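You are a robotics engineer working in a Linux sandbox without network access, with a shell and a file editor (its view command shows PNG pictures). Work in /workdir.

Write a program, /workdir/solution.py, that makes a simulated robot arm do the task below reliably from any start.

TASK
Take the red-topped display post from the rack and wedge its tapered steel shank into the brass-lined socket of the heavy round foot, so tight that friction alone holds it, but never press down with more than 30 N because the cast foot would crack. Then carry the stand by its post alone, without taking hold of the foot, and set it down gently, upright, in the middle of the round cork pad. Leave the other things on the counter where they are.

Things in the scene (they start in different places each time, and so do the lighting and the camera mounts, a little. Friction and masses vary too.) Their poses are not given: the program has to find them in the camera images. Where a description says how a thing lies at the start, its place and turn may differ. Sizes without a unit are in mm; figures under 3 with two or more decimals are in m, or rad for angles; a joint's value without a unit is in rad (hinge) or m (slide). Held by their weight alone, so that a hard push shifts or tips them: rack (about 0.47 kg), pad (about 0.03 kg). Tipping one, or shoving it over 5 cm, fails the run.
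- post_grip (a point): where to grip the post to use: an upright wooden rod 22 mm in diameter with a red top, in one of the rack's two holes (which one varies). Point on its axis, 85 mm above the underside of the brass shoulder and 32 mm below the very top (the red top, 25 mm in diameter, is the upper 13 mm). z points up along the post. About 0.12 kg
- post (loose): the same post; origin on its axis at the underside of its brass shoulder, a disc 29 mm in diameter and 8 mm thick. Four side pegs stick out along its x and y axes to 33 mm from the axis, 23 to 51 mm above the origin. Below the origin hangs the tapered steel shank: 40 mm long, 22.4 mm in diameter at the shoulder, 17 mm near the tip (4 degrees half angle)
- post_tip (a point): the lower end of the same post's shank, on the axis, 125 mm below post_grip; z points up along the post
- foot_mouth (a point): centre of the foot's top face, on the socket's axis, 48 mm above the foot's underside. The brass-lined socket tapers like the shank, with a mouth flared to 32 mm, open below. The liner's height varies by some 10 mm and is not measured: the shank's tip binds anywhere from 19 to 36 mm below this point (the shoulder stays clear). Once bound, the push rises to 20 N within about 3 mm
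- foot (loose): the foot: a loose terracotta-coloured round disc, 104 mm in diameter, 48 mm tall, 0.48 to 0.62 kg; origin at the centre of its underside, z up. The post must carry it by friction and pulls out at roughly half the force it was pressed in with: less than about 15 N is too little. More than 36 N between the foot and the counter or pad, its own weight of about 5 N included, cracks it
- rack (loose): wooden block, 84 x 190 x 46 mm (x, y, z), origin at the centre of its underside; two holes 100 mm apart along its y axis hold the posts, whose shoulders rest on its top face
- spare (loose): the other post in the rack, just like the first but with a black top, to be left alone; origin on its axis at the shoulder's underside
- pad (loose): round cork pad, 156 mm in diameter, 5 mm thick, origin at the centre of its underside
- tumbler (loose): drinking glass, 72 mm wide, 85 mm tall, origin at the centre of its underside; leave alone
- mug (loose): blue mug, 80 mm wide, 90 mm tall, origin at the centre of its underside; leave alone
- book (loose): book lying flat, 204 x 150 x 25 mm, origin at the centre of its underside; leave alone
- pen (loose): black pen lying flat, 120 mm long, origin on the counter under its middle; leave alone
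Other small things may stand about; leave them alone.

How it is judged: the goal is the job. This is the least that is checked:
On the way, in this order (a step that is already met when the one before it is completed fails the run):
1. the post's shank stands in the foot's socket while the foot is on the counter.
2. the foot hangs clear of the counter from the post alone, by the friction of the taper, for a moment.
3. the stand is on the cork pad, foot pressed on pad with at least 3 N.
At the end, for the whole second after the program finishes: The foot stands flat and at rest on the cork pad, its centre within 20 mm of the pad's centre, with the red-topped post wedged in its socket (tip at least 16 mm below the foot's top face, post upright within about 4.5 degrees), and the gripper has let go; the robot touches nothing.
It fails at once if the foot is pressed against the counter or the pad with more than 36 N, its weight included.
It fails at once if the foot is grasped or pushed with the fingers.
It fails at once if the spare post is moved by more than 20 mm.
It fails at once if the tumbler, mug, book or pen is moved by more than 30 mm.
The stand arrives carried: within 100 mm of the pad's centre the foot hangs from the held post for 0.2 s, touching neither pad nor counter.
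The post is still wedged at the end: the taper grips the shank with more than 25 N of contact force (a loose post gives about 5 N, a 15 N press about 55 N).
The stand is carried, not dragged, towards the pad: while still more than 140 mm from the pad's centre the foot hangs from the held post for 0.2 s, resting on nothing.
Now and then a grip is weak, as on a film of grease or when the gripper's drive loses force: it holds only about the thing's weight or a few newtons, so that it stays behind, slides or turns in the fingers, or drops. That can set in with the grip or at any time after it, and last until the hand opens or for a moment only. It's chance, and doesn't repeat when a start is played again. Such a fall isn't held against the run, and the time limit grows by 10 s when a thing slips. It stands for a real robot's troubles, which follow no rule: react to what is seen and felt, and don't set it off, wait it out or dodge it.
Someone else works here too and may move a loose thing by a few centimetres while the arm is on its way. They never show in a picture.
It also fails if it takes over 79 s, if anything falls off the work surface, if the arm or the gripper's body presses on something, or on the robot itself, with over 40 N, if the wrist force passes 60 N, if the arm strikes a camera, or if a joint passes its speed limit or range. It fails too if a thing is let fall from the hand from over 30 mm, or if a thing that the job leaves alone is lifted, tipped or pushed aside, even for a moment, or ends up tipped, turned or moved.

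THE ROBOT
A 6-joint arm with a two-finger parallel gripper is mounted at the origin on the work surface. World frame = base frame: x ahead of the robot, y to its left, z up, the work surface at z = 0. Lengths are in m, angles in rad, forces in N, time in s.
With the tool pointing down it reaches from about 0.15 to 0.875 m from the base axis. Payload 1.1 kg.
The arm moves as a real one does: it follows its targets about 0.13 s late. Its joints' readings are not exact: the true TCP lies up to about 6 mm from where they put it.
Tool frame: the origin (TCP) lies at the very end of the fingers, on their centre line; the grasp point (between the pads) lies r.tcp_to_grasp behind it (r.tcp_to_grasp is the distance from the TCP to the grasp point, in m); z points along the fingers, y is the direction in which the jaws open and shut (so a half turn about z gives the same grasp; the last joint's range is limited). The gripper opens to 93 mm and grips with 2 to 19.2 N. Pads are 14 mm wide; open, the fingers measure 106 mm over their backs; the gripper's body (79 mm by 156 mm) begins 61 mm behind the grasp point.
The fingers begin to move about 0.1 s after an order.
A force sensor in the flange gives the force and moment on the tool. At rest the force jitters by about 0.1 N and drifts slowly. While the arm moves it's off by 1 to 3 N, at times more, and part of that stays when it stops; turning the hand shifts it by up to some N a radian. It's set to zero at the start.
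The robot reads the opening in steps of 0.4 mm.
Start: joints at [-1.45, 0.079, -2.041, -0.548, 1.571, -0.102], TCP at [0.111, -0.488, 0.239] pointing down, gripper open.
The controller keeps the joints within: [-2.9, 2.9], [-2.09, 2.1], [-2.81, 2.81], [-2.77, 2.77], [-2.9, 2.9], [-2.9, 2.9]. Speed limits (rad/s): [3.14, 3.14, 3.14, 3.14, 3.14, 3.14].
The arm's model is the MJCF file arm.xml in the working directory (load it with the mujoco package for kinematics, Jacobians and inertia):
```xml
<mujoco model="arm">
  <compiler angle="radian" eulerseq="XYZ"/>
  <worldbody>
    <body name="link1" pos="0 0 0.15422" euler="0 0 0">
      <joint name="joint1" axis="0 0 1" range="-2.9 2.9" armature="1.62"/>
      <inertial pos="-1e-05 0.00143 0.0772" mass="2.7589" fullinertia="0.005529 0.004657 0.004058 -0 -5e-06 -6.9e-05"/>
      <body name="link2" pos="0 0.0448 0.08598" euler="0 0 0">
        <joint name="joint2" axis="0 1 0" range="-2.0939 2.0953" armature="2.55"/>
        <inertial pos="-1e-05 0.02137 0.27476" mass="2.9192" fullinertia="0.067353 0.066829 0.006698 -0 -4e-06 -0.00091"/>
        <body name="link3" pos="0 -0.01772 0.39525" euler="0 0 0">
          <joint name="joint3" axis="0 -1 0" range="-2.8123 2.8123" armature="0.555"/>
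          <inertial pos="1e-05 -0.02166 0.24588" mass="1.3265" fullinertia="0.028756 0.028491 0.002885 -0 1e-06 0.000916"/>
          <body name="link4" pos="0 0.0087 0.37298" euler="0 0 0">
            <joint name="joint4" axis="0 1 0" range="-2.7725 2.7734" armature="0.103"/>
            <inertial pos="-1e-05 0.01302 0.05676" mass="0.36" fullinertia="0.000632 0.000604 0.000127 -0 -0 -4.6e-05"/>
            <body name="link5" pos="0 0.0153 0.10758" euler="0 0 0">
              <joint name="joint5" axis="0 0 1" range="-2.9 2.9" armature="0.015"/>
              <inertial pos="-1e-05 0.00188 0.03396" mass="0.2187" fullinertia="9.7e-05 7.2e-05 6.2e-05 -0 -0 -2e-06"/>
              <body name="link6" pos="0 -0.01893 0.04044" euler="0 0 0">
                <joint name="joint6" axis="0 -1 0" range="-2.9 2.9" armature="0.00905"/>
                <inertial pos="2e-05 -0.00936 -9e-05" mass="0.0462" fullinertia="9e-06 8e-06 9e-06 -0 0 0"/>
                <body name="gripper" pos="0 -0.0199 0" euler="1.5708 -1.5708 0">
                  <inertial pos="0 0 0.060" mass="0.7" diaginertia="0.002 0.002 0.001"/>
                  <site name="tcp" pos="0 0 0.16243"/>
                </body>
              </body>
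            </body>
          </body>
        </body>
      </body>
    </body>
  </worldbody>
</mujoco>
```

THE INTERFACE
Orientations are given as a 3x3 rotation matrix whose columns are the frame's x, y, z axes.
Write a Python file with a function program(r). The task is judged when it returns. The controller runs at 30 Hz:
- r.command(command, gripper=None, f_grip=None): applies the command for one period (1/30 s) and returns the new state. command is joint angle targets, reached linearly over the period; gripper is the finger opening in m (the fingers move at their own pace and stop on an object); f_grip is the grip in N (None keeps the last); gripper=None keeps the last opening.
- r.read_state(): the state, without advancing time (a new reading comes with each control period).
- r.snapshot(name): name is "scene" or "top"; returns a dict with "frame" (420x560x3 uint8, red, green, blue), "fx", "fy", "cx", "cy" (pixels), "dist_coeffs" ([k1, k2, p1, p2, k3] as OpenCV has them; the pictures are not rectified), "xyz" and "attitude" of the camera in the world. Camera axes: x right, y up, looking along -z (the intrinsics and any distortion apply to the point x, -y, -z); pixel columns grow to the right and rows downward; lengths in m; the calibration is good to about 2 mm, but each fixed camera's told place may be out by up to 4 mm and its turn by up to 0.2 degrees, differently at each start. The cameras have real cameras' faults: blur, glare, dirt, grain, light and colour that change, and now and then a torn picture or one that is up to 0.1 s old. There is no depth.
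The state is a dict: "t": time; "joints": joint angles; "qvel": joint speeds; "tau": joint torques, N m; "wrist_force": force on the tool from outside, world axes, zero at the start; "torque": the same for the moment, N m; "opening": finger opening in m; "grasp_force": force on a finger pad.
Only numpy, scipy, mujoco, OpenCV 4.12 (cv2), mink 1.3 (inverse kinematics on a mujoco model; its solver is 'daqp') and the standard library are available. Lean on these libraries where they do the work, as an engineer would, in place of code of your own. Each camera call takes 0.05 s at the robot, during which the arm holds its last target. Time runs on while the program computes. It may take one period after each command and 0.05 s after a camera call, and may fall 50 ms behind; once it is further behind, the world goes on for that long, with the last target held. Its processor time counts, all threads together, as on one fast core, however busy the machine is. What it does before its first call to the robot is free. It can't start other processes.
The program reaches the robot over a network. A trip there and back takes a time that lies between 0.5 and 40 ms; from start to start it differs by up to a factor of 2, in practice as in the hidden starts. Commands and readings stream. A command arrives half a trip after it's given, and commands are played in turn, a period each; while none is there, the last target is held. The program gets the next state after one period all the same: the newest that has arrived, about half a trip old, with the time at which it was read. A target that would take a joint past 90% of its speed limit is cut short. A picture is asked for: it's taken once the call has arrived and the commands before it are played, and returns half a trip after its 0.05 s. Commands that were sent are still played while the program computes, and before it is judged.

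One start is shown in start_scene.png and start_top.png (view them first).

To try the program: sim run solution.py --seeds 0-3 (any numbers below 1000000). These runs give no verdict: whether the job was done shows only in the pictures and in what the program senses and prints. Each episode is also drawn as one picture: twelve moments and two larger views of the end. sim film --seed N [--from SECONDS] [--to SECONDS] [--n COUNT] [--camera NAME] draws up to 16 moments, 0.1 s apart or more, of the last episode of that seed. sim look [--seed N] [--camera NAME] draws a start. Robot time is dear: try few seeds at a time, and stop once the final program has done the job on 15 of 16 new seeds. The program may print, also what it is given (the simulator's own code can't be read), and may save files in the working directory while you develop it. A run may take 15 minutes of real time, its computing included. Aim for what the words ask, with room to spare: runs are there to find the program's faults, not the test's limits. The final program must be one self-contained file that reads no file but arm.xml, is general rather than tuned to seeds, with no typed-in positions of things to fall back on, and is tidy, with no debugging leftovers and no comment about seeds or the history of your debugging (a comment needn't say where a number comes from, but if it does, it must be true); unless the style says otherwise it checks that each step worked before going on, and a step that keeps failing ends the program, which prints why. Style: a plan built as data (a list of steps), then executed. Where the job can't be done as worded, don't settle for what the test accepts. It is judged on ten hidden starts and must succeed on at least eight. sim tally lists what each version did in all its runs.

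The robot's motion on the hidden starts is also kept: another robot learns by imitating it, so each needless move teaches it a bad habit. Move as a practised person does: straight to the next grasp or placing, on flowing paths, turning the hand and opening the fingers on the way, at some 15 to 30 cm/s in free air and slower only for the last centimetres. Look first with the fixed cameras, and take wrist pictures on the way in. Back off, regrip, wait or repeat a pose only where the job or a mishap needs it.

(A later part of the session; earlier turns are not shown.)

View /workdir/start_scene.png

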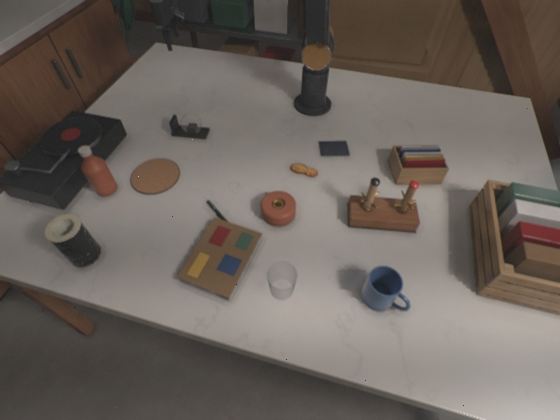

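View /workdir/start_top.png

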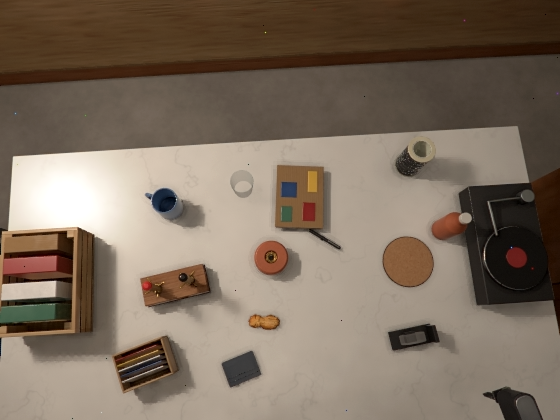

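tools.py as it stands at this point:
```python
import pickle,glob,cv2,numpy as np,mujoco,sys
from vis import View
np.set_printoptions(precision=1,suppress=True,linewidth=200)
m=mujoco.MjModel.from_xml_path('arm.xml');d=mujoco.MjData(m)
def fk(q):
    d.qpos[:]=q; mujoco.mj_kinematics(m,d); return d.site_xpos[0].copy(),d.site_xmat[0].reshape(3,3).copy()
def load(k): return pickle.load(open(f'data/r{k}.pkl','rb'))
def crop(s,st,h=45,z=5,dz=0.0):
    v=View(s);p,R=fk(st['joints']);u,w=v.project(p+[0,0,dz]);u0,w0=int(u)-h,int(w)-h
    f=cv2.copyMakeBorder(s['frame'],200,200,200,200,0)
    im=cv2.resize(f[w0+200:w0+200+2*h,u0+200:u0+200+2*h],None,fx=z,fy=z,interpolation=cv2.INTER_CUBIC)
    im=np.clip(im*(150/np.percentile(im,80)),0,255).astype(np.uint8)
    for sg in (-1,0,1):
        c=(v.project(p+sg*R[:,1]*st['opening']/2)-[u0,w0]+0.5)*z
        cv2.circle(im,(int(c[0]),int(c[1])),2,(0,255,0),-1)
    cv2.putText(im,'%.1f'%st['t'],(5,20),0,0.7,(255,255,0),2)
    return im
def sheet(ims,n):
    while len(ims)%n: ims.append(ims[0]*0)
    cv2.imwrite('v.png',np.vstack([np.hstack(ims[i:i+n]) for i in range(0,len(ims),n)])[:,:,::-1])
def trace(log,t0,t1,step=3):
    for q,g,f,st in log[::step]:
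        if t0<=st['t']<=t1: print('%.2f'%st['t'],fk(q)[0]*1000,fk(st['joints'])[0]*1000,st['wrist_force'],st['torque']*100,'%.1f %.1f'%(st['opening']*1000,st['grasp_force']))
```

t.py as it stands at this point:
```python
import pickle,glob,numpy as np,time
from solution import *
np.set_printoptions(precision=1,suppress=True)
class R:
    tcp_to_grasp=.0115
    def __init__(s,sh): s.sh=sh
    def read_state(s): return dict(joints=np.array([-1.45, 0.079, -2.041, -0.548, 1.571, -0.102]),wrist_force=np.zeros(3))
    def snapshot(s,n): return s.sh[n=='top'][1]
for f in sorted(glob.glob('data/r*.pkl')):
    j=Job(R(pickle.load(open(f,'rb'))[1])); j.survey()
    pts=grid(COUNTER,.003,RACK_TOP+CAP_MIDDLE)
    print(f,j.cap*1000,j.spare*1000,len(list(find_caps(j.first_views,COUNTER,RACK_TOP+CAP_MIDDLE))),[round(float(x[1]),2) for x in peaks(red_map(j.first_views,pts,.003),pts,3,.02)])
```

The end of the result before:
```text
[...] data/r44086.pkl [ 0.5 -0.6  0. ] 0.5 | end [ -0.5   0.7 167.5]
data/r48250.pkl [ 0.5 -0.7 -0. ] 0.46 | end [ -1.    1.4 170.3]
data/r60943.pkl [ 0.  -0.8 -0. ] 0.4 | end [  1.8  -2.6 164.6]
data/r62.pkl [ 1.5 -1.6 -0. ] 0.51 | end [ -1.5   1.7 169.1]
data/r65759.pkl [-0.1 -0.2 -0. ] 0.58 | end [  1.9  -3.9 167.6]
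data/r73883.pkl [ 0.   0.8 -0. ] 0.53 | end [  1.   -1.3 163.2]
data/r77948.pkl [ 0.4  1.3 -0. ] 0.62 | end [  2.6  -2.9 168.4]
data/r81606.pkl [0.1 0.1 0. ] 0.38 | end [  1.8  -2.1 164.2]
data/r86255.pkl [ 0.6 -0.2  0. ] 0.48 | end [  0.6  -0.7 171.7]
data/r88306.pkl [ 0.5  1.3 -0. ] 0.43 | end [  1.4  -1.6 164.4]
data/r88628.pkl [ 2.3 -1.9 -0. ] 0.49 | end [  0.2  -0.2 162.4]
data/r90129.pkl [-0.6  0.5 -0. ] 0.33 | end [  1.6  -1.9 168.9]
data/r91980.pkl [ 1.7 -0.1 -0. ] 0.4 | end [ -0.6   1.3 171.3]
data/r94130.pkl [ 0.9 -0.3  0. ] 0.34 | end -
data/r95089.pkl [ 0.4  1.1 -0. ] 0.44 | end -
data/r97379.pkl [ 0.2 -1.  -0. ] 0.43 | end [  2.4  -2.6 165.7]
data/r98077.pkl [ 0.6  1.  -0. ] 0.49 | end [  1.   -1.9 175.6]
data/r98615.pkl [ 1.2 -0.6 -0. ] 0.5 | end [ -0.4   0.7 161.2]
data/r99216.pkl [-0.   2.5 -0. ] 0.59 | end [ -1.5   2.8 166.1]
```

```bash
cd /workdir; sim run solution.py --seeds 206,208 | grep -v -E "printed|drawn"
```

```text
seed 206: ran (19.36 s, 0.23 s of it while the program computed)
  peaks (forces smoothed over 0.04 s; joint_speed as a share of its limit): {'wrist_N': 22.05, 'joint_speed': 0.27}; upsets: ['foot was moved 22 mm at 7.5 s']
    wedge: pressed with 23 N, tip about 32 mm deep
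    Done: the stand is on the pad.
seed 208: ran (19.22 s, 0.14 s of it while the program computed)
  peaks (forces smoothed over 0.04 s; joint_speed as a share of its limit): {'wrist_N': 21.64, 'joint_speed': 0.28}
    wedge: pressed with 23 N, tip about 30 mm deep
    Done: the stand is on the pad.
2 run
```

```bash
cd /workdir; sim run solution.py --seeds 300-307 | grep -v printed
```

```text
seed 300: ran (19.64 s, 0.14 s of it while the program computed)
  peaks (forces smoothed over 0.04 s; joint_speed as a share of its limit): {'wrist_N': 21.3, 'joint_speed': 0.28}; upsets: ['foot was moved 15 mm at 7.1 s']
    wedge: pressed with 22 N, tip about 29 mm deep
    Done: the stand is on the pad.
seed 301: ran (20.55 s, 0.16 s of it while the program computed)
  peaks (forces smoothed over 0.04 s; joint_speed as a share of its limit): {'wrist_N': 21.48, 'joint_speed': 0.31}; upsets: ['foot was moved 23 mm at 6.8 s']
    wedge: pressed with 23 N, tip about 33 mm deep
    Done: the stand is on the pad.
seed 302: ran (19.6 s, 0.17 s of it while the program computed)
  peaks (forces smoothed over 0.04 s; joint_speed as a share of its limit): {'wrist_N': 22.22, 'joint_speed': 0.29}; upsets: ['foot was moved 35 mm at 7.1 s']
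    wedge: pressed with 23 N, tip about 31 mm deep
    Done: the stand is on the pad.
seed 303: ran (22.21 s, 0.14 s of it while the program computed)
  peaks (forces smoothed over 0.04 s; joint_speed as a share of its limit): {'wrist_N': 21.84, 'joint_speed': 0.29}
    wedge: the post stands in the socket but needs a new grip
    wedge: pressed with 22 N, tip about 37 mm deep
    Done: the stand is on the pad.
seed 304: ran (19.22 s, 0.13 s of it while the program computed)
  peaks (forces smoothed over 0.04 s; joint_speed as a share of its limit): {'wrist_N': 21.46, 'joint_speed': 0.24}
    wedge: pressed with 23 N, tip about 29 mm deep
    Done: the stand is on the pad.
seed 305: ran (19.67 s, 0.16 s of it while the program computed)
  peaks (forces smoothed over 0.04 s; joint_speed as a share of its limit): {'wrist_N': 21.56, 'joint_speed': 0.31}; upsets: ['foot was moved 32 mm at 7.6 s']
    wedge: pressed with 23 N, tip about 31 mm deep
    Done: the stand is on the pad.
seed 306: ran (17.22 s, 0.16 s of it while the program computed)
  peaks (forces smoothed over 0.04 s; joint_speed as a share of its limit): {'wrist_N': 21.51, 'joint_speed': 0.28}; upsets: ['foot was moved 31 mm at 2.3 s']
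    wedge: pressed with 22 N, tip about 31 mm deep
    Done: the stand is on the pad.
seed 307: ran (19.73 s, 0.17 s of it while the program computed)
  peaks (forces smoothed over 0.04 s; joint_speed as a share of its limit): {'wrist_N': 21.93, 'joint_speed': 0.31}
    wedge: pressed with 23 N, tip about 32 mm deep
    Done: the stand is on the pad.
seed 300 drawn, picture: /workdir/pics/film_74_300.png
seed 301 drawn, picture: /workdir/pics/film_74_301.png
seed 302 drawn, picture: /workdir/pics/film_74_302.png
seed 303 drawn, picture: /workdir/pics/film_74_303.png
seed 304 drawn, picture: /workdir/pics/film_74_304.png
seed 305 drawn, picture: /workdir/pics/film_74_305.png
seed 306 drawn, picture: /workdir/pics/film_74_306.png
seed 307 drawn, picture: /workdir/pics/film_74_307.png
8 run
```

```bash
cd /workdir; sim run solution.py --seeds 308-315 | grep -v -E "printed|drawn"; python - <<'E'
import cv2,glob,numpy as np
ims=[]
for s in range(300,316):
    im=cv2.imread(glob.glob(f'pics/film_*_{s}.png')[0])[675:,600:][60:380,40:560].copy()
    cv2.putText(im,str(s),(5,22),0,.7,(0,255,255),2);ims.append(im)
cv2.imwrite('v.png',np.vstack([np.hstack(ims[i:i+4]) for i in range(0,16,4)]))
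E
```

View /workdir/v.png

```text
seed 308: ran (19.16 s, 0.18 s of it while the program computed)
  peaks (forces smoothed over 0.04 s; joint_speed as a share of its limit): {'wrist_N': 21.91, 'joint_speed': 0.28}; upsets: ['foot was moved 21 mm at 2.3 s']
    wedge: pressed with 23 N, tip about 39 mm deep
    Done: the stand is on the pad.
seed 309: ran (20.82 s, 0.3 s of it while the program computed)
  peaks (forces smoothed over 0.04 s; joint_speed as a share of its limit): {'wrist_N': 22.35, 'joint_speed': 0.29}
    wedge: the tip has caught on the socket's rim, feeling for the way in
    wedge: pressed with 23 N, tip about 35 mm deep
    Done: the stand is on the pad.
seed 310: ran (19.21 s, 0.35 s of it while the program computed)
  peaks (forces smoothed over 0.04 s; joint_speed as a share of its limit): {'wrist_N': 21.85, 'joint_speed': 0.23}
    wedge: pressed with 23 N, tip about 38 mm deep
    Done: the stand is on the pad.
seed 311: ran (18.26 s, 0.25 s of it while the program computed)
  peaks (forces smoothed over 0.04 s; joint_speed as a share of its limit): {'wrist_N': 22.14, 'joint_speed': 0.27}
    wedge: pressed with 23 N, tip about 29 mm deep
    Done: the stand is on the pad.
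seed 312: ran (21.15 s, 0.12 s of it while the program computed)
  peaks (forces smoothed over 0.04 s; joint_speed as a share of its limit): {'wrist_N': 22.19, 'joint_speed': 0.28}; upsets: ['foot was moved 31 mm at 8.4 s']
    wedge: the tip has caught on the socket's rim, feeling for the way in
    wedge: pressed with 22 N, tip about 35 mm deep
    Done: the stand is on the pad.
seed 313: ran (20.09 s, 0.35 s of it while the program computed)
  peaks (forces smoothed over 0.04 s; joint_speed as a share of its limit): {'wrist_N': 21.47, 'joint_speed': 0.3}; upsets: ['foot was moved 16 mm at 2.8 s']
    wedge: pressed with 23 N, tip about 37 mm deep
    Done: the stand is on the pad.
seed 314: ran (19.25 s, 0.12 s of it while the program computed)
  peaks (forces smoothed over 0.04 s; joint_speed as a share of its limit): {'wrist_N': 22.33, 'joint_speed': 0.25}; upsets: ['foot was moved 18 mm at 4.5 s']
    wedge: pressed with 23 N, tip about 29 mm deep
    Done: the stand is on the pad.
seed 315: ran (18.57 s, 0.21 s of it while the program computed)
  peaks (forces smoothed over 0.04 s; joint_speed as a share of its limit): {'wrist_N': 22.34, 'joint_speed': 0.28}
    wedge: pressed with 22 N, tip about 28 mm deep
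    Done: the stand is on the pad.
8 run
```

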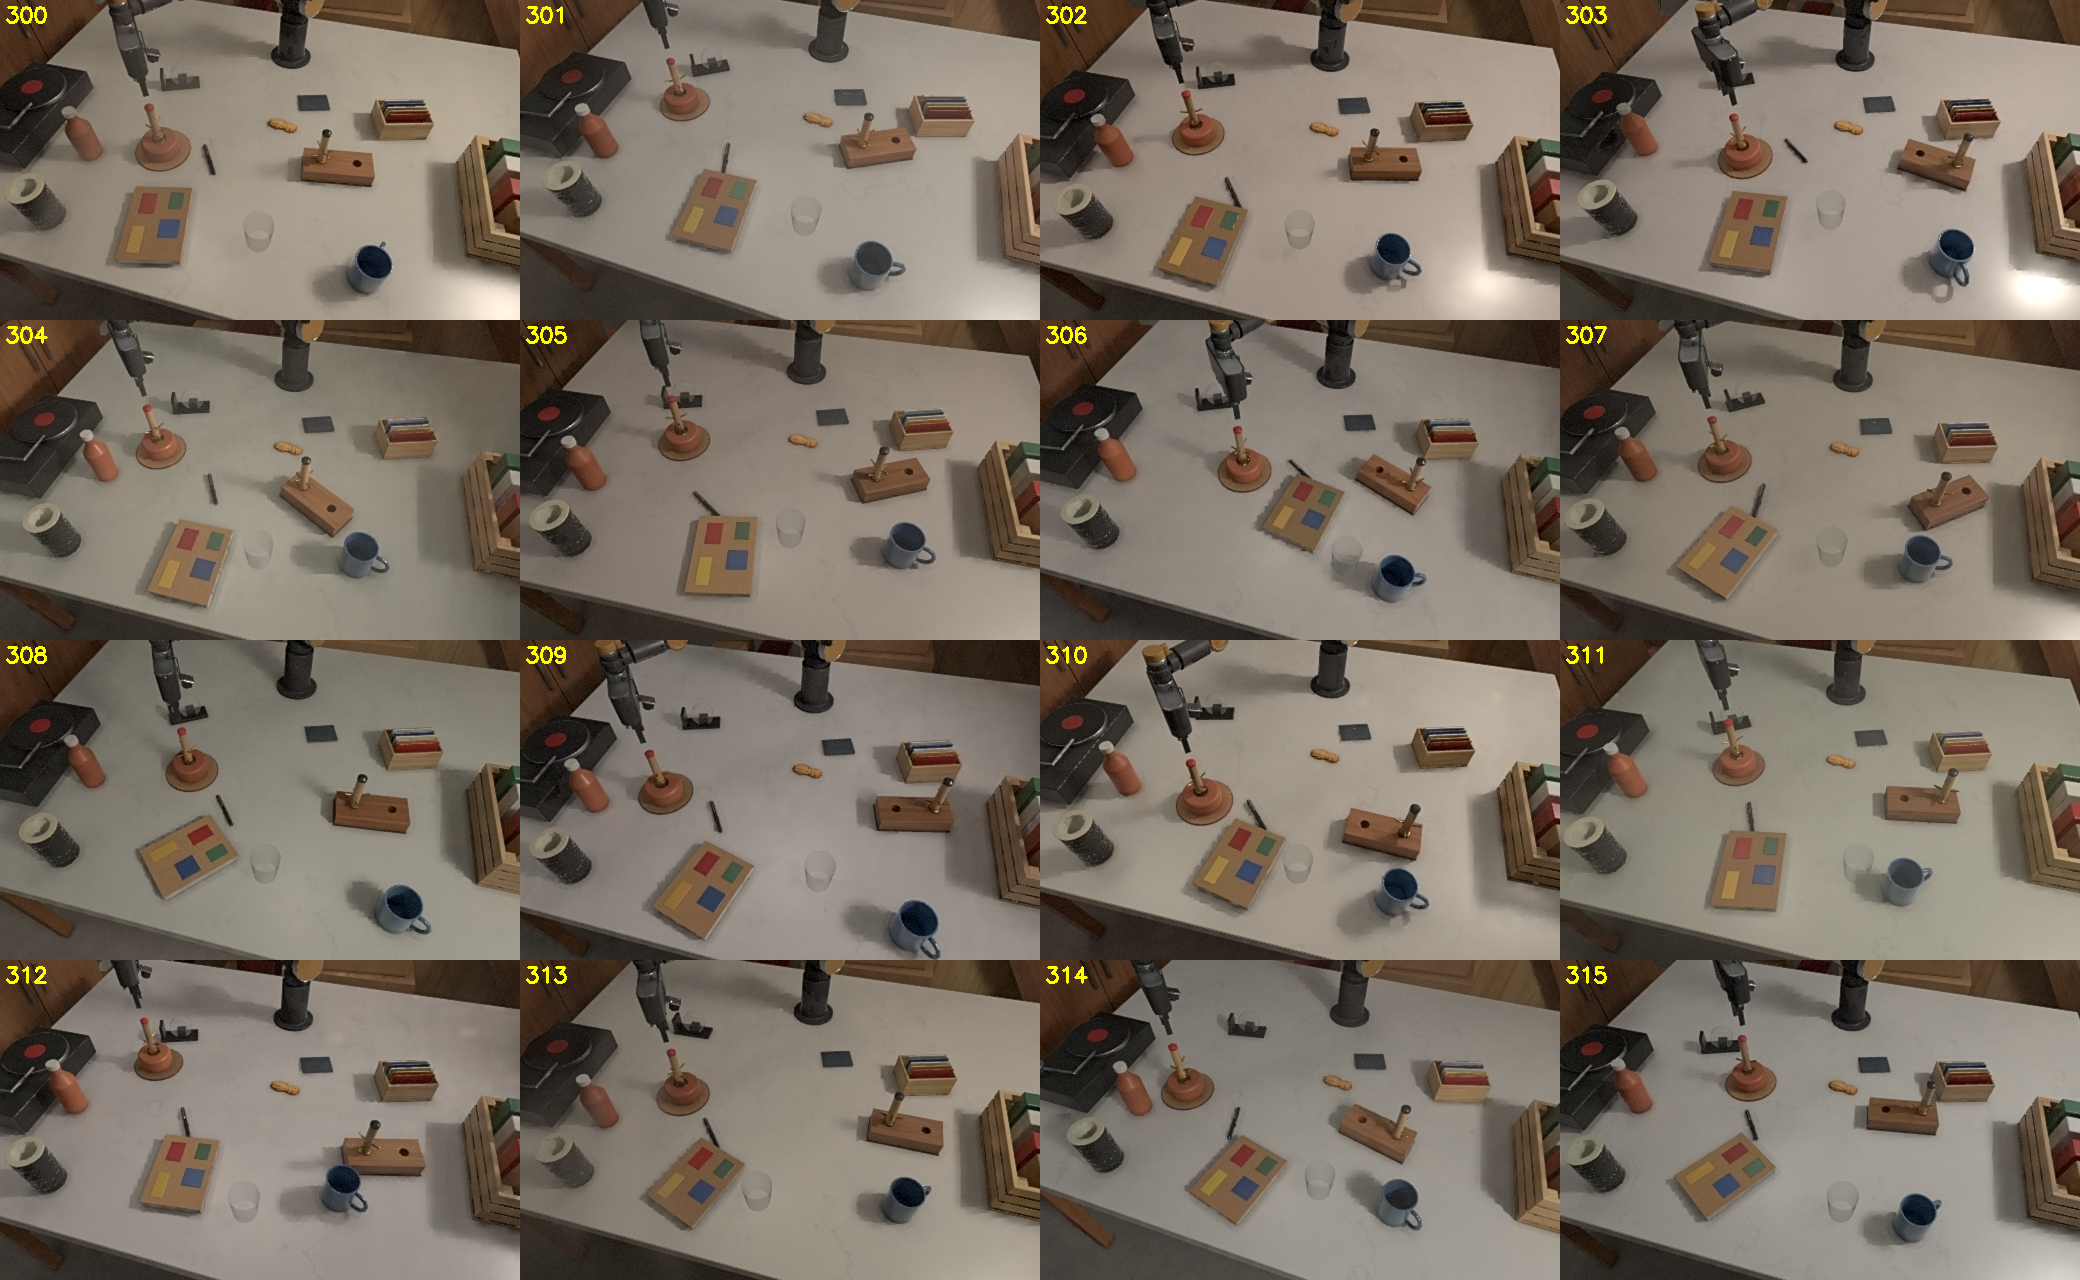

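```bash
cd /workdir; python - <<'E'
import cv2,glob,numpy as np
ims=[]
for s in range(300,316):
    f=cv2.imread(glob.glob(f'pics/film_*_{s}.png')[0]).astype(np.float32)
    a,b=f[:225,:300],f[450:675,900:1200]
    d=np.abs(cv2.GaussianBlur(a/a.mean()-b/b.mean(),(0,0),.7)).max(2)
    im=cv2.resize(np.clip(d*700,0,255).astype(np.uint8)[25:185],None,fx=1.6,fy=1.6)
    cv2.putText(im,str(s),(5,240),0,.7,255,2);ims.append(im)
cv2.imwrite('v.png',np.vstack([np.hstack(ims[i:i+4]) for i in range(0,16,4)]))
E
sim tally | tail -8; grep -n -i "seed\|debug" solution.py; sed -n '/^PLAN/,$p' solution.py
```

View /workdir/v.png

```text
version 16, run_16.py: 1 runs, on seeds 16; peak wrist force 22 N, highest fall 0 mm, largest shift of a thing to be left alone 0 mm
version 17, solution.py: 8 runs, on seeds 100-107; peak wrist force 28 N, highest fall 0 mm, largest shift of a thing to be left alone 4 mm
version 18, run_105.py: 2 runs, on seeds 103,105; peak wrist force 28 N, highest fall 0 mm, largest shift of a thing to be left alone 4 mm
version 19, run_103.py: 1 runs, on seeds 103; peak wrist force 22 N, highest fall 0 mm, largest shift of a thing to be left alone 0 mm
version 20, run_17.py: 1 runs, on seeds 17; peak wrist force 22 N, highest fall 0 mm, largest shift of a thing to be left alone 1 mm
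version 21, solution.py: 16 runs, on seeds 200-215; peak wrist force 22 N, highest fall 0 mm, largest shift of a thing to be left alone 3 mm
version 22, run.py: 4 runs, on seeds 203,208-209,214; peak wrist force 1 N, highest fall 0 mm, largest shift of a thing to be left alone 0 mm
version 23, solution.py as it stands: 18 runs, on seeds 206,208,300-315; peak wrist force 22 N, highest fall 0 mm, largest shift of a thing to be left alone 4 mm
PLAN = [
    Step("survey", Job.survey),
    Step("search", Job.search, lambda job: False),      # only when a setback leads here
    Step("stand post up", Job.stand_post_up, lambda job: job.post_on == "counter"),
    Step("reach post", Job.reach_post, lambda job: job.post_on != "hand"),
    Step("grip post", Job.grip_post, lambda job: job.post_on != "hand"),
    Step("bring post", Job.bring_post, lambda job: job.post_on == "rack"),
    Step("check post", Job.check_post, lambda job: job.post_on == "hand" and not job.grip_true),
    Step("aim post", Job.aim_post, lambda job: job.post_on != "foot"),
    Step("wedge", Job.wedge),
    Step("carry", Job.carry),
    Step("aim stand", Job.aim_stand),
    Step("set down", Job.set_down),
    Step("let go", Job.let_go),
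    Step("inspect", Job.inspect),
]


def program(r):
    job, setbacks = Job(r), Counter()
    names = [step.name for step in PLAN]
    index, resumed = 0, False
    while index < len(PLAN):
        step = PLAN[index]
        try:
            if resumed or step.needed(job):
                step.action(job)
            index, resumed = index + 1, False
        except Setback as setback:
            setbacks[step.name] += 1
            print(f"{step.name}: {setback}")
            if setbacks[step.name] >= MAX_TRIES:
                print(f"Giving up: '{step.name}' has failed {MAX_TRIES} times.")
                return
            index, resumed = names.index(setback.resume), True
    print("Done: the stand is on the pad.")
```

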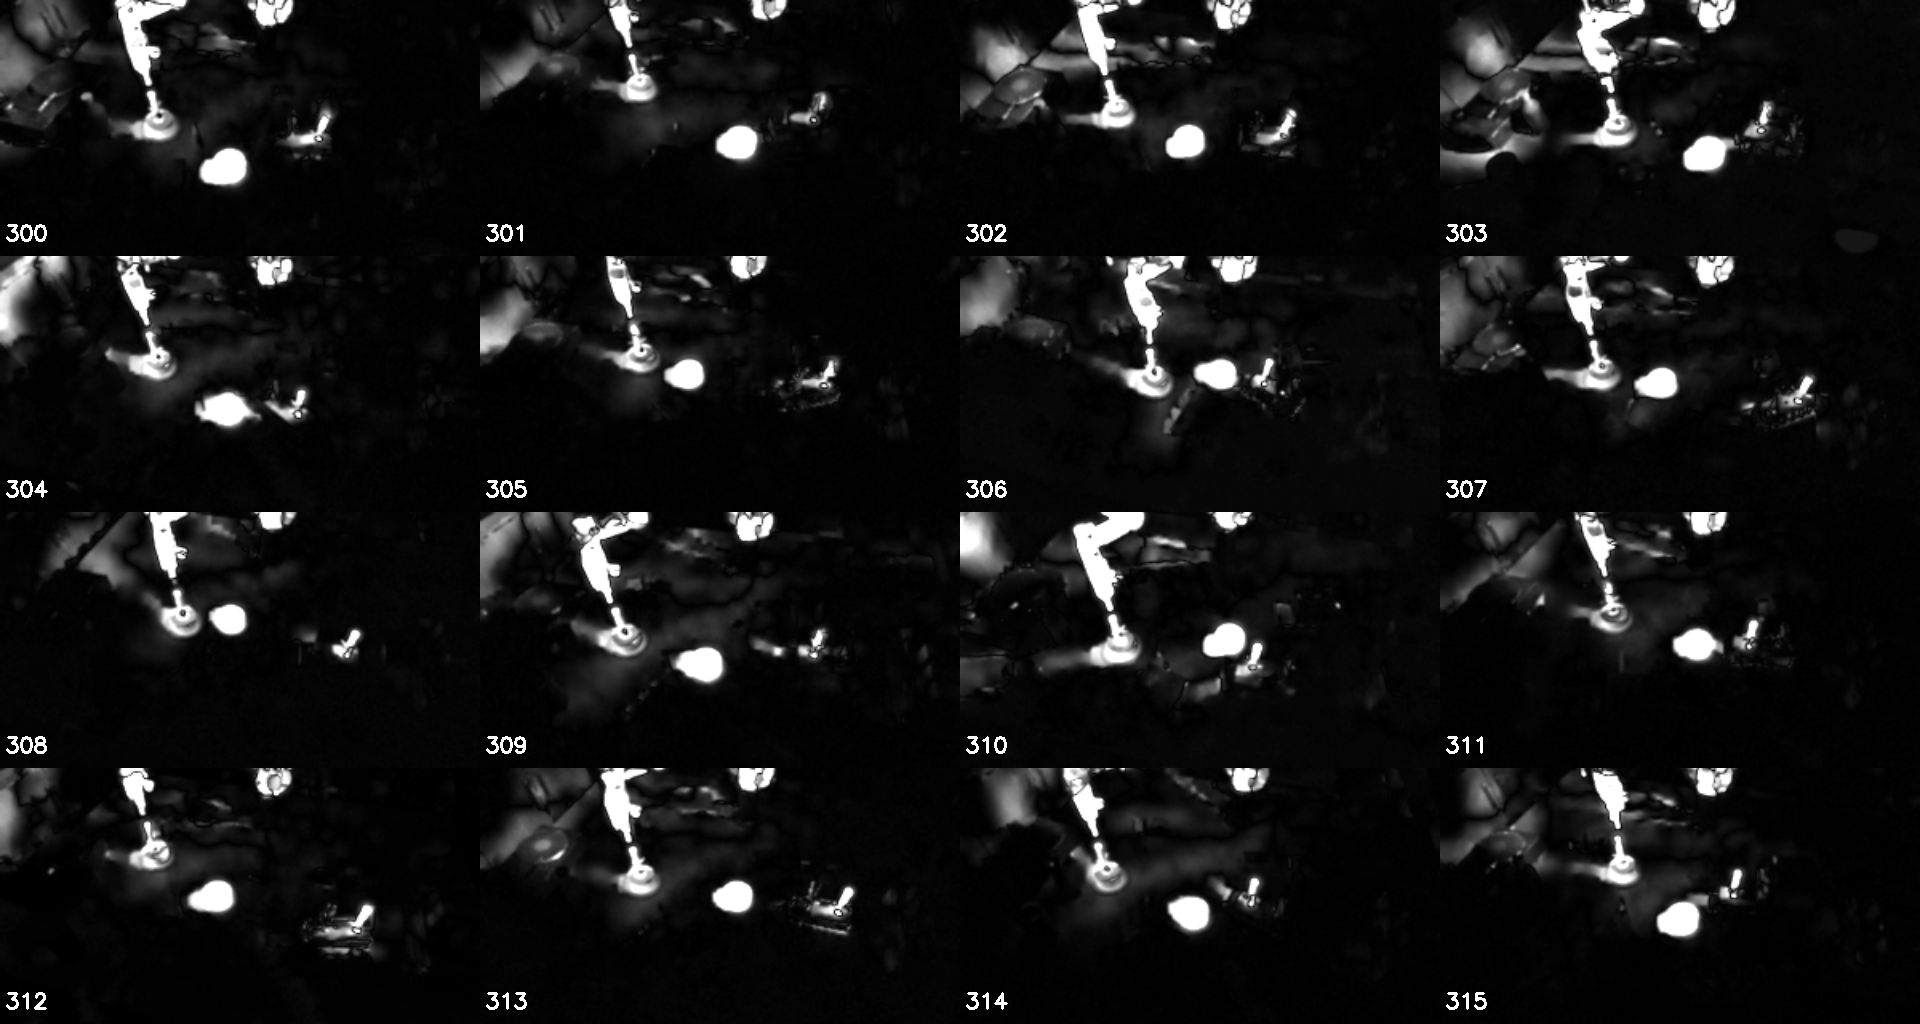

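```bash
cd /workdir; cat > t3.py <<'E'
exec(open('t.py').read().split('for f in')[0])
from tools import fk,trace
for f in sorted(glob.glob('data/r*.pkl')):
    log,sh=pickle.load(open(f,'rb'))
    if len(sh)<6: continue
    j=Job(R(sh)); j.survey()
    o=[]
    for k in (2,3):
        v=View(sh[k][1],j.shifts[sh[k][0]]);p,_=fk(sh[k][2]['joints']);c=Cylinder(.019,p[2]+.222,p[2]+.242)
        xy,q=fit_cylinder(v,fit_cylinder(v,p,c)[0],c);o.append(((xy-p[:2])*1000,round(float(q),2)))
    i=next(i for i,l in enumerate(log) if l[3]['grasp_force']>5)
    p,Rm=fk(log[i][3]['joints']); t0=np.mean([l[3]['torque'] for l in log[i-4:i-1]],0)
    tq=[(np.cross(l[3]['torque']-t0,[0,0,-1])@Rm[:,:2]/.15) for l in log[i:i+14]]
    print(f,o,'used',(j.cap-p)[:2]*1000,'close',tq[0],tq[2],'lift',max(tq[4:],key=np.linalg.norm))
log,sh=pickle.load(open('data/r99216.pkl','rb'));trace(log,5.4,6.3,1)
E
python t3.py
```

```text
data/r15099.pkl [(array([-0.7,  3.4]), 0.79), (array([-1.7,  7.4]), 0.92)] used [-2.1  5.2] close [1.1 0.3] [-0.   0.1] lift [-0.1  0.2]
data/r22723.pkl [(array([ 0.3, -0.2]), 0.75), (array([-2.7,  0.1]), 0.77)] used [-2.   0.4] close [0.5 1.4] [-0.3 -0.4] lift [-0.6 -1.4]
data/r23680.pkl [(array([-4., -4.]), 0.83), (array([-6. ,  1.8]), 0.83)] used [-6.3 -1.3] close [ 1.4 -1.9] [-0.8  2.3] lift [-1.   2.4]
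data/r44086.pkl [(array([3.9, 6.3]), 0.77), (array([-1.1,  7.2]), 0.81)] used [-0.7  7.1] close [-0.6 -0.4] [-0.2 -0.2] lift [-0.  -0.6]
data/r48250.pkl [(array([ 0.5, -0.8]), 0.88), (array([-1.9,  0.9]), 0.85)] used [-1.7 -0.1] close [-0.2 -0.7] [-0.2 -0.2] lift [-0.3 -2.3]
data/r60943.pkl [(array([0.7, 0.3]), 0.81), (array([0.4, 2.4]), 0.83)] used [-0.1  1. ] close [-0.2 -0.9] [-0.2 -0.6] lift [-0.2 -2.2]
data/r62.pkl [(array([5.8, 6.6]), 0.85), (array([0.8, 7.5]), 0.75)] used [-0.2 10. ] close [0.1 0.1] [-0.3  0.4] lift [-0.4  0.5]
data/r65759.pkl [(array([-3.5,  2.2]), 0.73), (array([0.7, 3.6]), 0.85)] used [-0.2  2.3] close [0.  0.4] [-0.2  0.2] lift [-0.  -1.7]
data/r73883.pkl [(array([-2.3,  4.8]), 0.81), (array([-3.3,  4.2]), 0.83)] used [-3.4  4.6] close [-0.3  0.9] [0.1 0.3] lift [-0.  -1.6]
data/r77948.pkl [(array([-2. ,  5.3]), 0.79), (array([-0.9,  3.2]), 0.9)] used [-1.   4.3] close [ 1.2 -1.5] [-0. -0.] lift [ 1.  -0.9]
data/r81606.pkl [(array([-5.2,  0.9]), 0.9), (array([-1.2,  2.6]), 0.92)] used [-1.7  1.4] close [ 0.2 -0.4] [-0.1 -0.2] lift [ 0.6 -1.8]
data/r86255.pkl [(array([-6. ,  4.2]), 0.85), (array([-3.5,  4.8]), 0.85)] used [-3.7  4.1] close [ 0.7 -0.2] [-0.3  0. ] lift [ 0.  -2.2]
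data/r88306.pkl [(array([-6.5,  2.1]), 0.77), (array([-6.2,  0.8]), 0.77)] used [-5.6  0.5] close [0.  0.7] [0.  0.2] lift [-0.1 -1.4]
data/r88628.pkl [(array([ 4. , -0.7]), 0.88), (array([-1.4,  3.6]), 0.88)] used [-1.5  1.9] close [-0.2 -0.3] [-0.1  0.1] lift [-0.2 -1. ]
data/r90129.pkl [(array([1.2, 5.5]), 0.81), (array([2.6, 5.7]), 0.77)] used [2.  5.6] close [ 1.3 -0.7] [ 0. -0.] lift [ 1.4 -0.8]
data/r91980.pkl [(array([1.6, 6. ]), 0.81), (array([-1.8,  6.3]), 0.9)] used [-0.8  6.1] close [1.3 0.2] [0. 0.] lift [0.  0.3]
data/r97379.pkl [(array([-6.4,  0.5]), 0.81), (array([1.2, 4.2]), 0.79)] used [0.7 1.3] close [-0.5 -0.6] [-0.1 -0.1] lift [ 0.1 -0.4]
data/r98077.pkl [(array([-1.8,  6.2]), 0.81), (array([-2.1,  2.6]), 0.83)] used [-1.3  5. ] close [-0.3  0.7] [-0.   0.3] lift [ 0.1 -1.8]
data/r98615.pkl [(array([1.5, 4.2]), 0.92), (array([-2.9,  4.3]), 0.85)] used [-2.7  5.6] close [-0.2 -0.1] [-0.3  0.2] lift [-0.4 -1.4]
data/r99216.pkl [(array([ 3.5, 11.5]), 0.81), (array([4.8, 6.7]), 0.88)] used [5.3 8.9] close [-0. -0.] [ 0. -0.] lift [-0.5 -1.6]
5.42 [565.8 322.8 105.4] [565.2 322.8 106.3] [-1.9 -0.1 -0.4] [-1.7 -4.1 -6.6] 45.9 0.0
5.46 [565.8 322.8 105.4] [565.4 322.8 105.7] [-1.6 -0.  -0.1] [-2.1 -3.8 -6.3] 45.5 0.0
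5.49 [565.8 322.8 105.4] [565.5 322.8 105.5] [-1.6  0.2  0.3] [-1.3 -2.3 -5.6] 41.2 0.0
5.53 [565.8 322.8 105.4] [565.7 322.9 105.5] [-1.3 -0.1  0.5] [-1.  -3.3 -6.2] 34.1 0.0
5.56 [565.8 322.8 105.4] [565.8 323.  105.6] [-0.2  0.7  0.7] [ 11.6 -30.5  -6.3] 25.3 1.0
5.59 [565.8 322.8 105.4] [565.9 322.9 105.7] [-1.3  0.3 -0.7] [-0.7 -3.3 -5.2] 21.8 19.6
5.62 [565.8 322.8 105.4] [565.8 322.9 105.5] [-1.5  0.2 -1.1] [-2.  -1.3 -5.6] 21.8 19.6
5.66 [565.8 322.8 105.4] [565.7 322.8 105.4] [-1.3  0.5 -1.3] [-1.4 -3.7 -5.7] 21.8 19.6
5.69 [565.8 322.8 106.3] [565.8 322.8 105.5] [-1.3  0.4 -0.9] [-1.9 -4.5 -6.1] 21.8 19.6
5.72 [565.8 322.8 107.1] [565.8 322.8 105.4] [-1.4  0.7 -1.2] [-1.9 -3.3 -6. ] 21.8 19.6
5.76 [565.8 322.8 108.9] [565.8 322.8 105.4] [-1.2  0.4 -1. ] [-0.8 -3.6 -5.6] 21.8 19.6
5.79 [565.8 322.8 111.5] [565.7 322.8 105.4] [-1.3  0.6 -0.4] [-0.1 -6.9 -5.8] 21.8 19.6
5.83 [565.8 322.8 115. ] [565.5 322.7 105.4] [-1.   0.5 -0.5] [ 2.4 -9.6 -6.2] 21.8 19.6
5.86 [565.8 322.8 119.2] [565.  322.4 105.6] [ 0.7  0.8 -2.1] [ 16.7 -20.2  -2.6] 21.8 19.6
5.89 [565.8 322.8 124.2] [564.5 322.2 106.7] [ 0.   0.6 -2.6] [  9.9 -15.4  -5. ] 21.8 19.6
5.92 [565.8 322.8 130. ] [564.3 322.1 108.8] [-0.8  0.5 -2.6] [ 10.6 -14.9  -5.3] 21.8 19.6
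5.96 [565.8 322.8 136.5] [564.3 322.1 112.1] [-1.   0.6 -2.7] [ 1.1 -3.4 -4.9] 21.8 19.6
5.99 [565.8 322.8 143.8] [564.3 322.1 116.3] [-1.6 -1.2 -2.8] [ 6.  -3.2 -6.2] 21.8 19.6
6.03 [565.8 322.8 151.7] [564.5 322.2 121.5] [-1.3 -0.3 -2.2] [ 2.9 -2.3 -3.5] 21.8 19.6
6.06 [565.8 322.8 159.1] [564.7 322.3 127.4] [-1.4  0.5 -0.8] [ 1.2 -3.5 -4.8] 21.8 19.6
6.09 [565.8 322.8 165.8] [564.9 322.4 133.9] [-0.8  0.6 -0.7] [ 0.9 -3.6 -5.1] 21.8 19.6
6.12 [565.8 322.8 171.7] [565.  322.5 141. ] [-0.6 -0.6 -2.2] [ 1.  -2.4 -4.4] 21.8 19.6
6.16 [565.8 322.8 176.8] [565.2 322.6 148.4] [-0.9  0.8 -0.3] [ 0.6 -2.3 -3.9] 21.8 19.6
6.19 [565.8 322.8 181.1] [565.5 322.7 155.7] [-2.6  0.9 -0.7] [ 1.3 -3.8 -5. ] 21.8 19.6
6.22 [565.6 322.4 184.7] [565.7 322.8 162.6] [-0.5 -0.1 -2. ] [ 3.7 -2.8 -3.6] 21.8 19.6
6.26 [565.1 321.4 187.9] [565.9 322.8 168.9] [-1.2 -0.4  0.2] [ 3.2 -4.2 -6. ] 21.8 19.6
6.29 [564.3 319.7 190.8] [565.9 322.9 174.4] [-1.5  0.3 -1.7] [ 4.6 -3.  -4.1] 21.8 19.6
```

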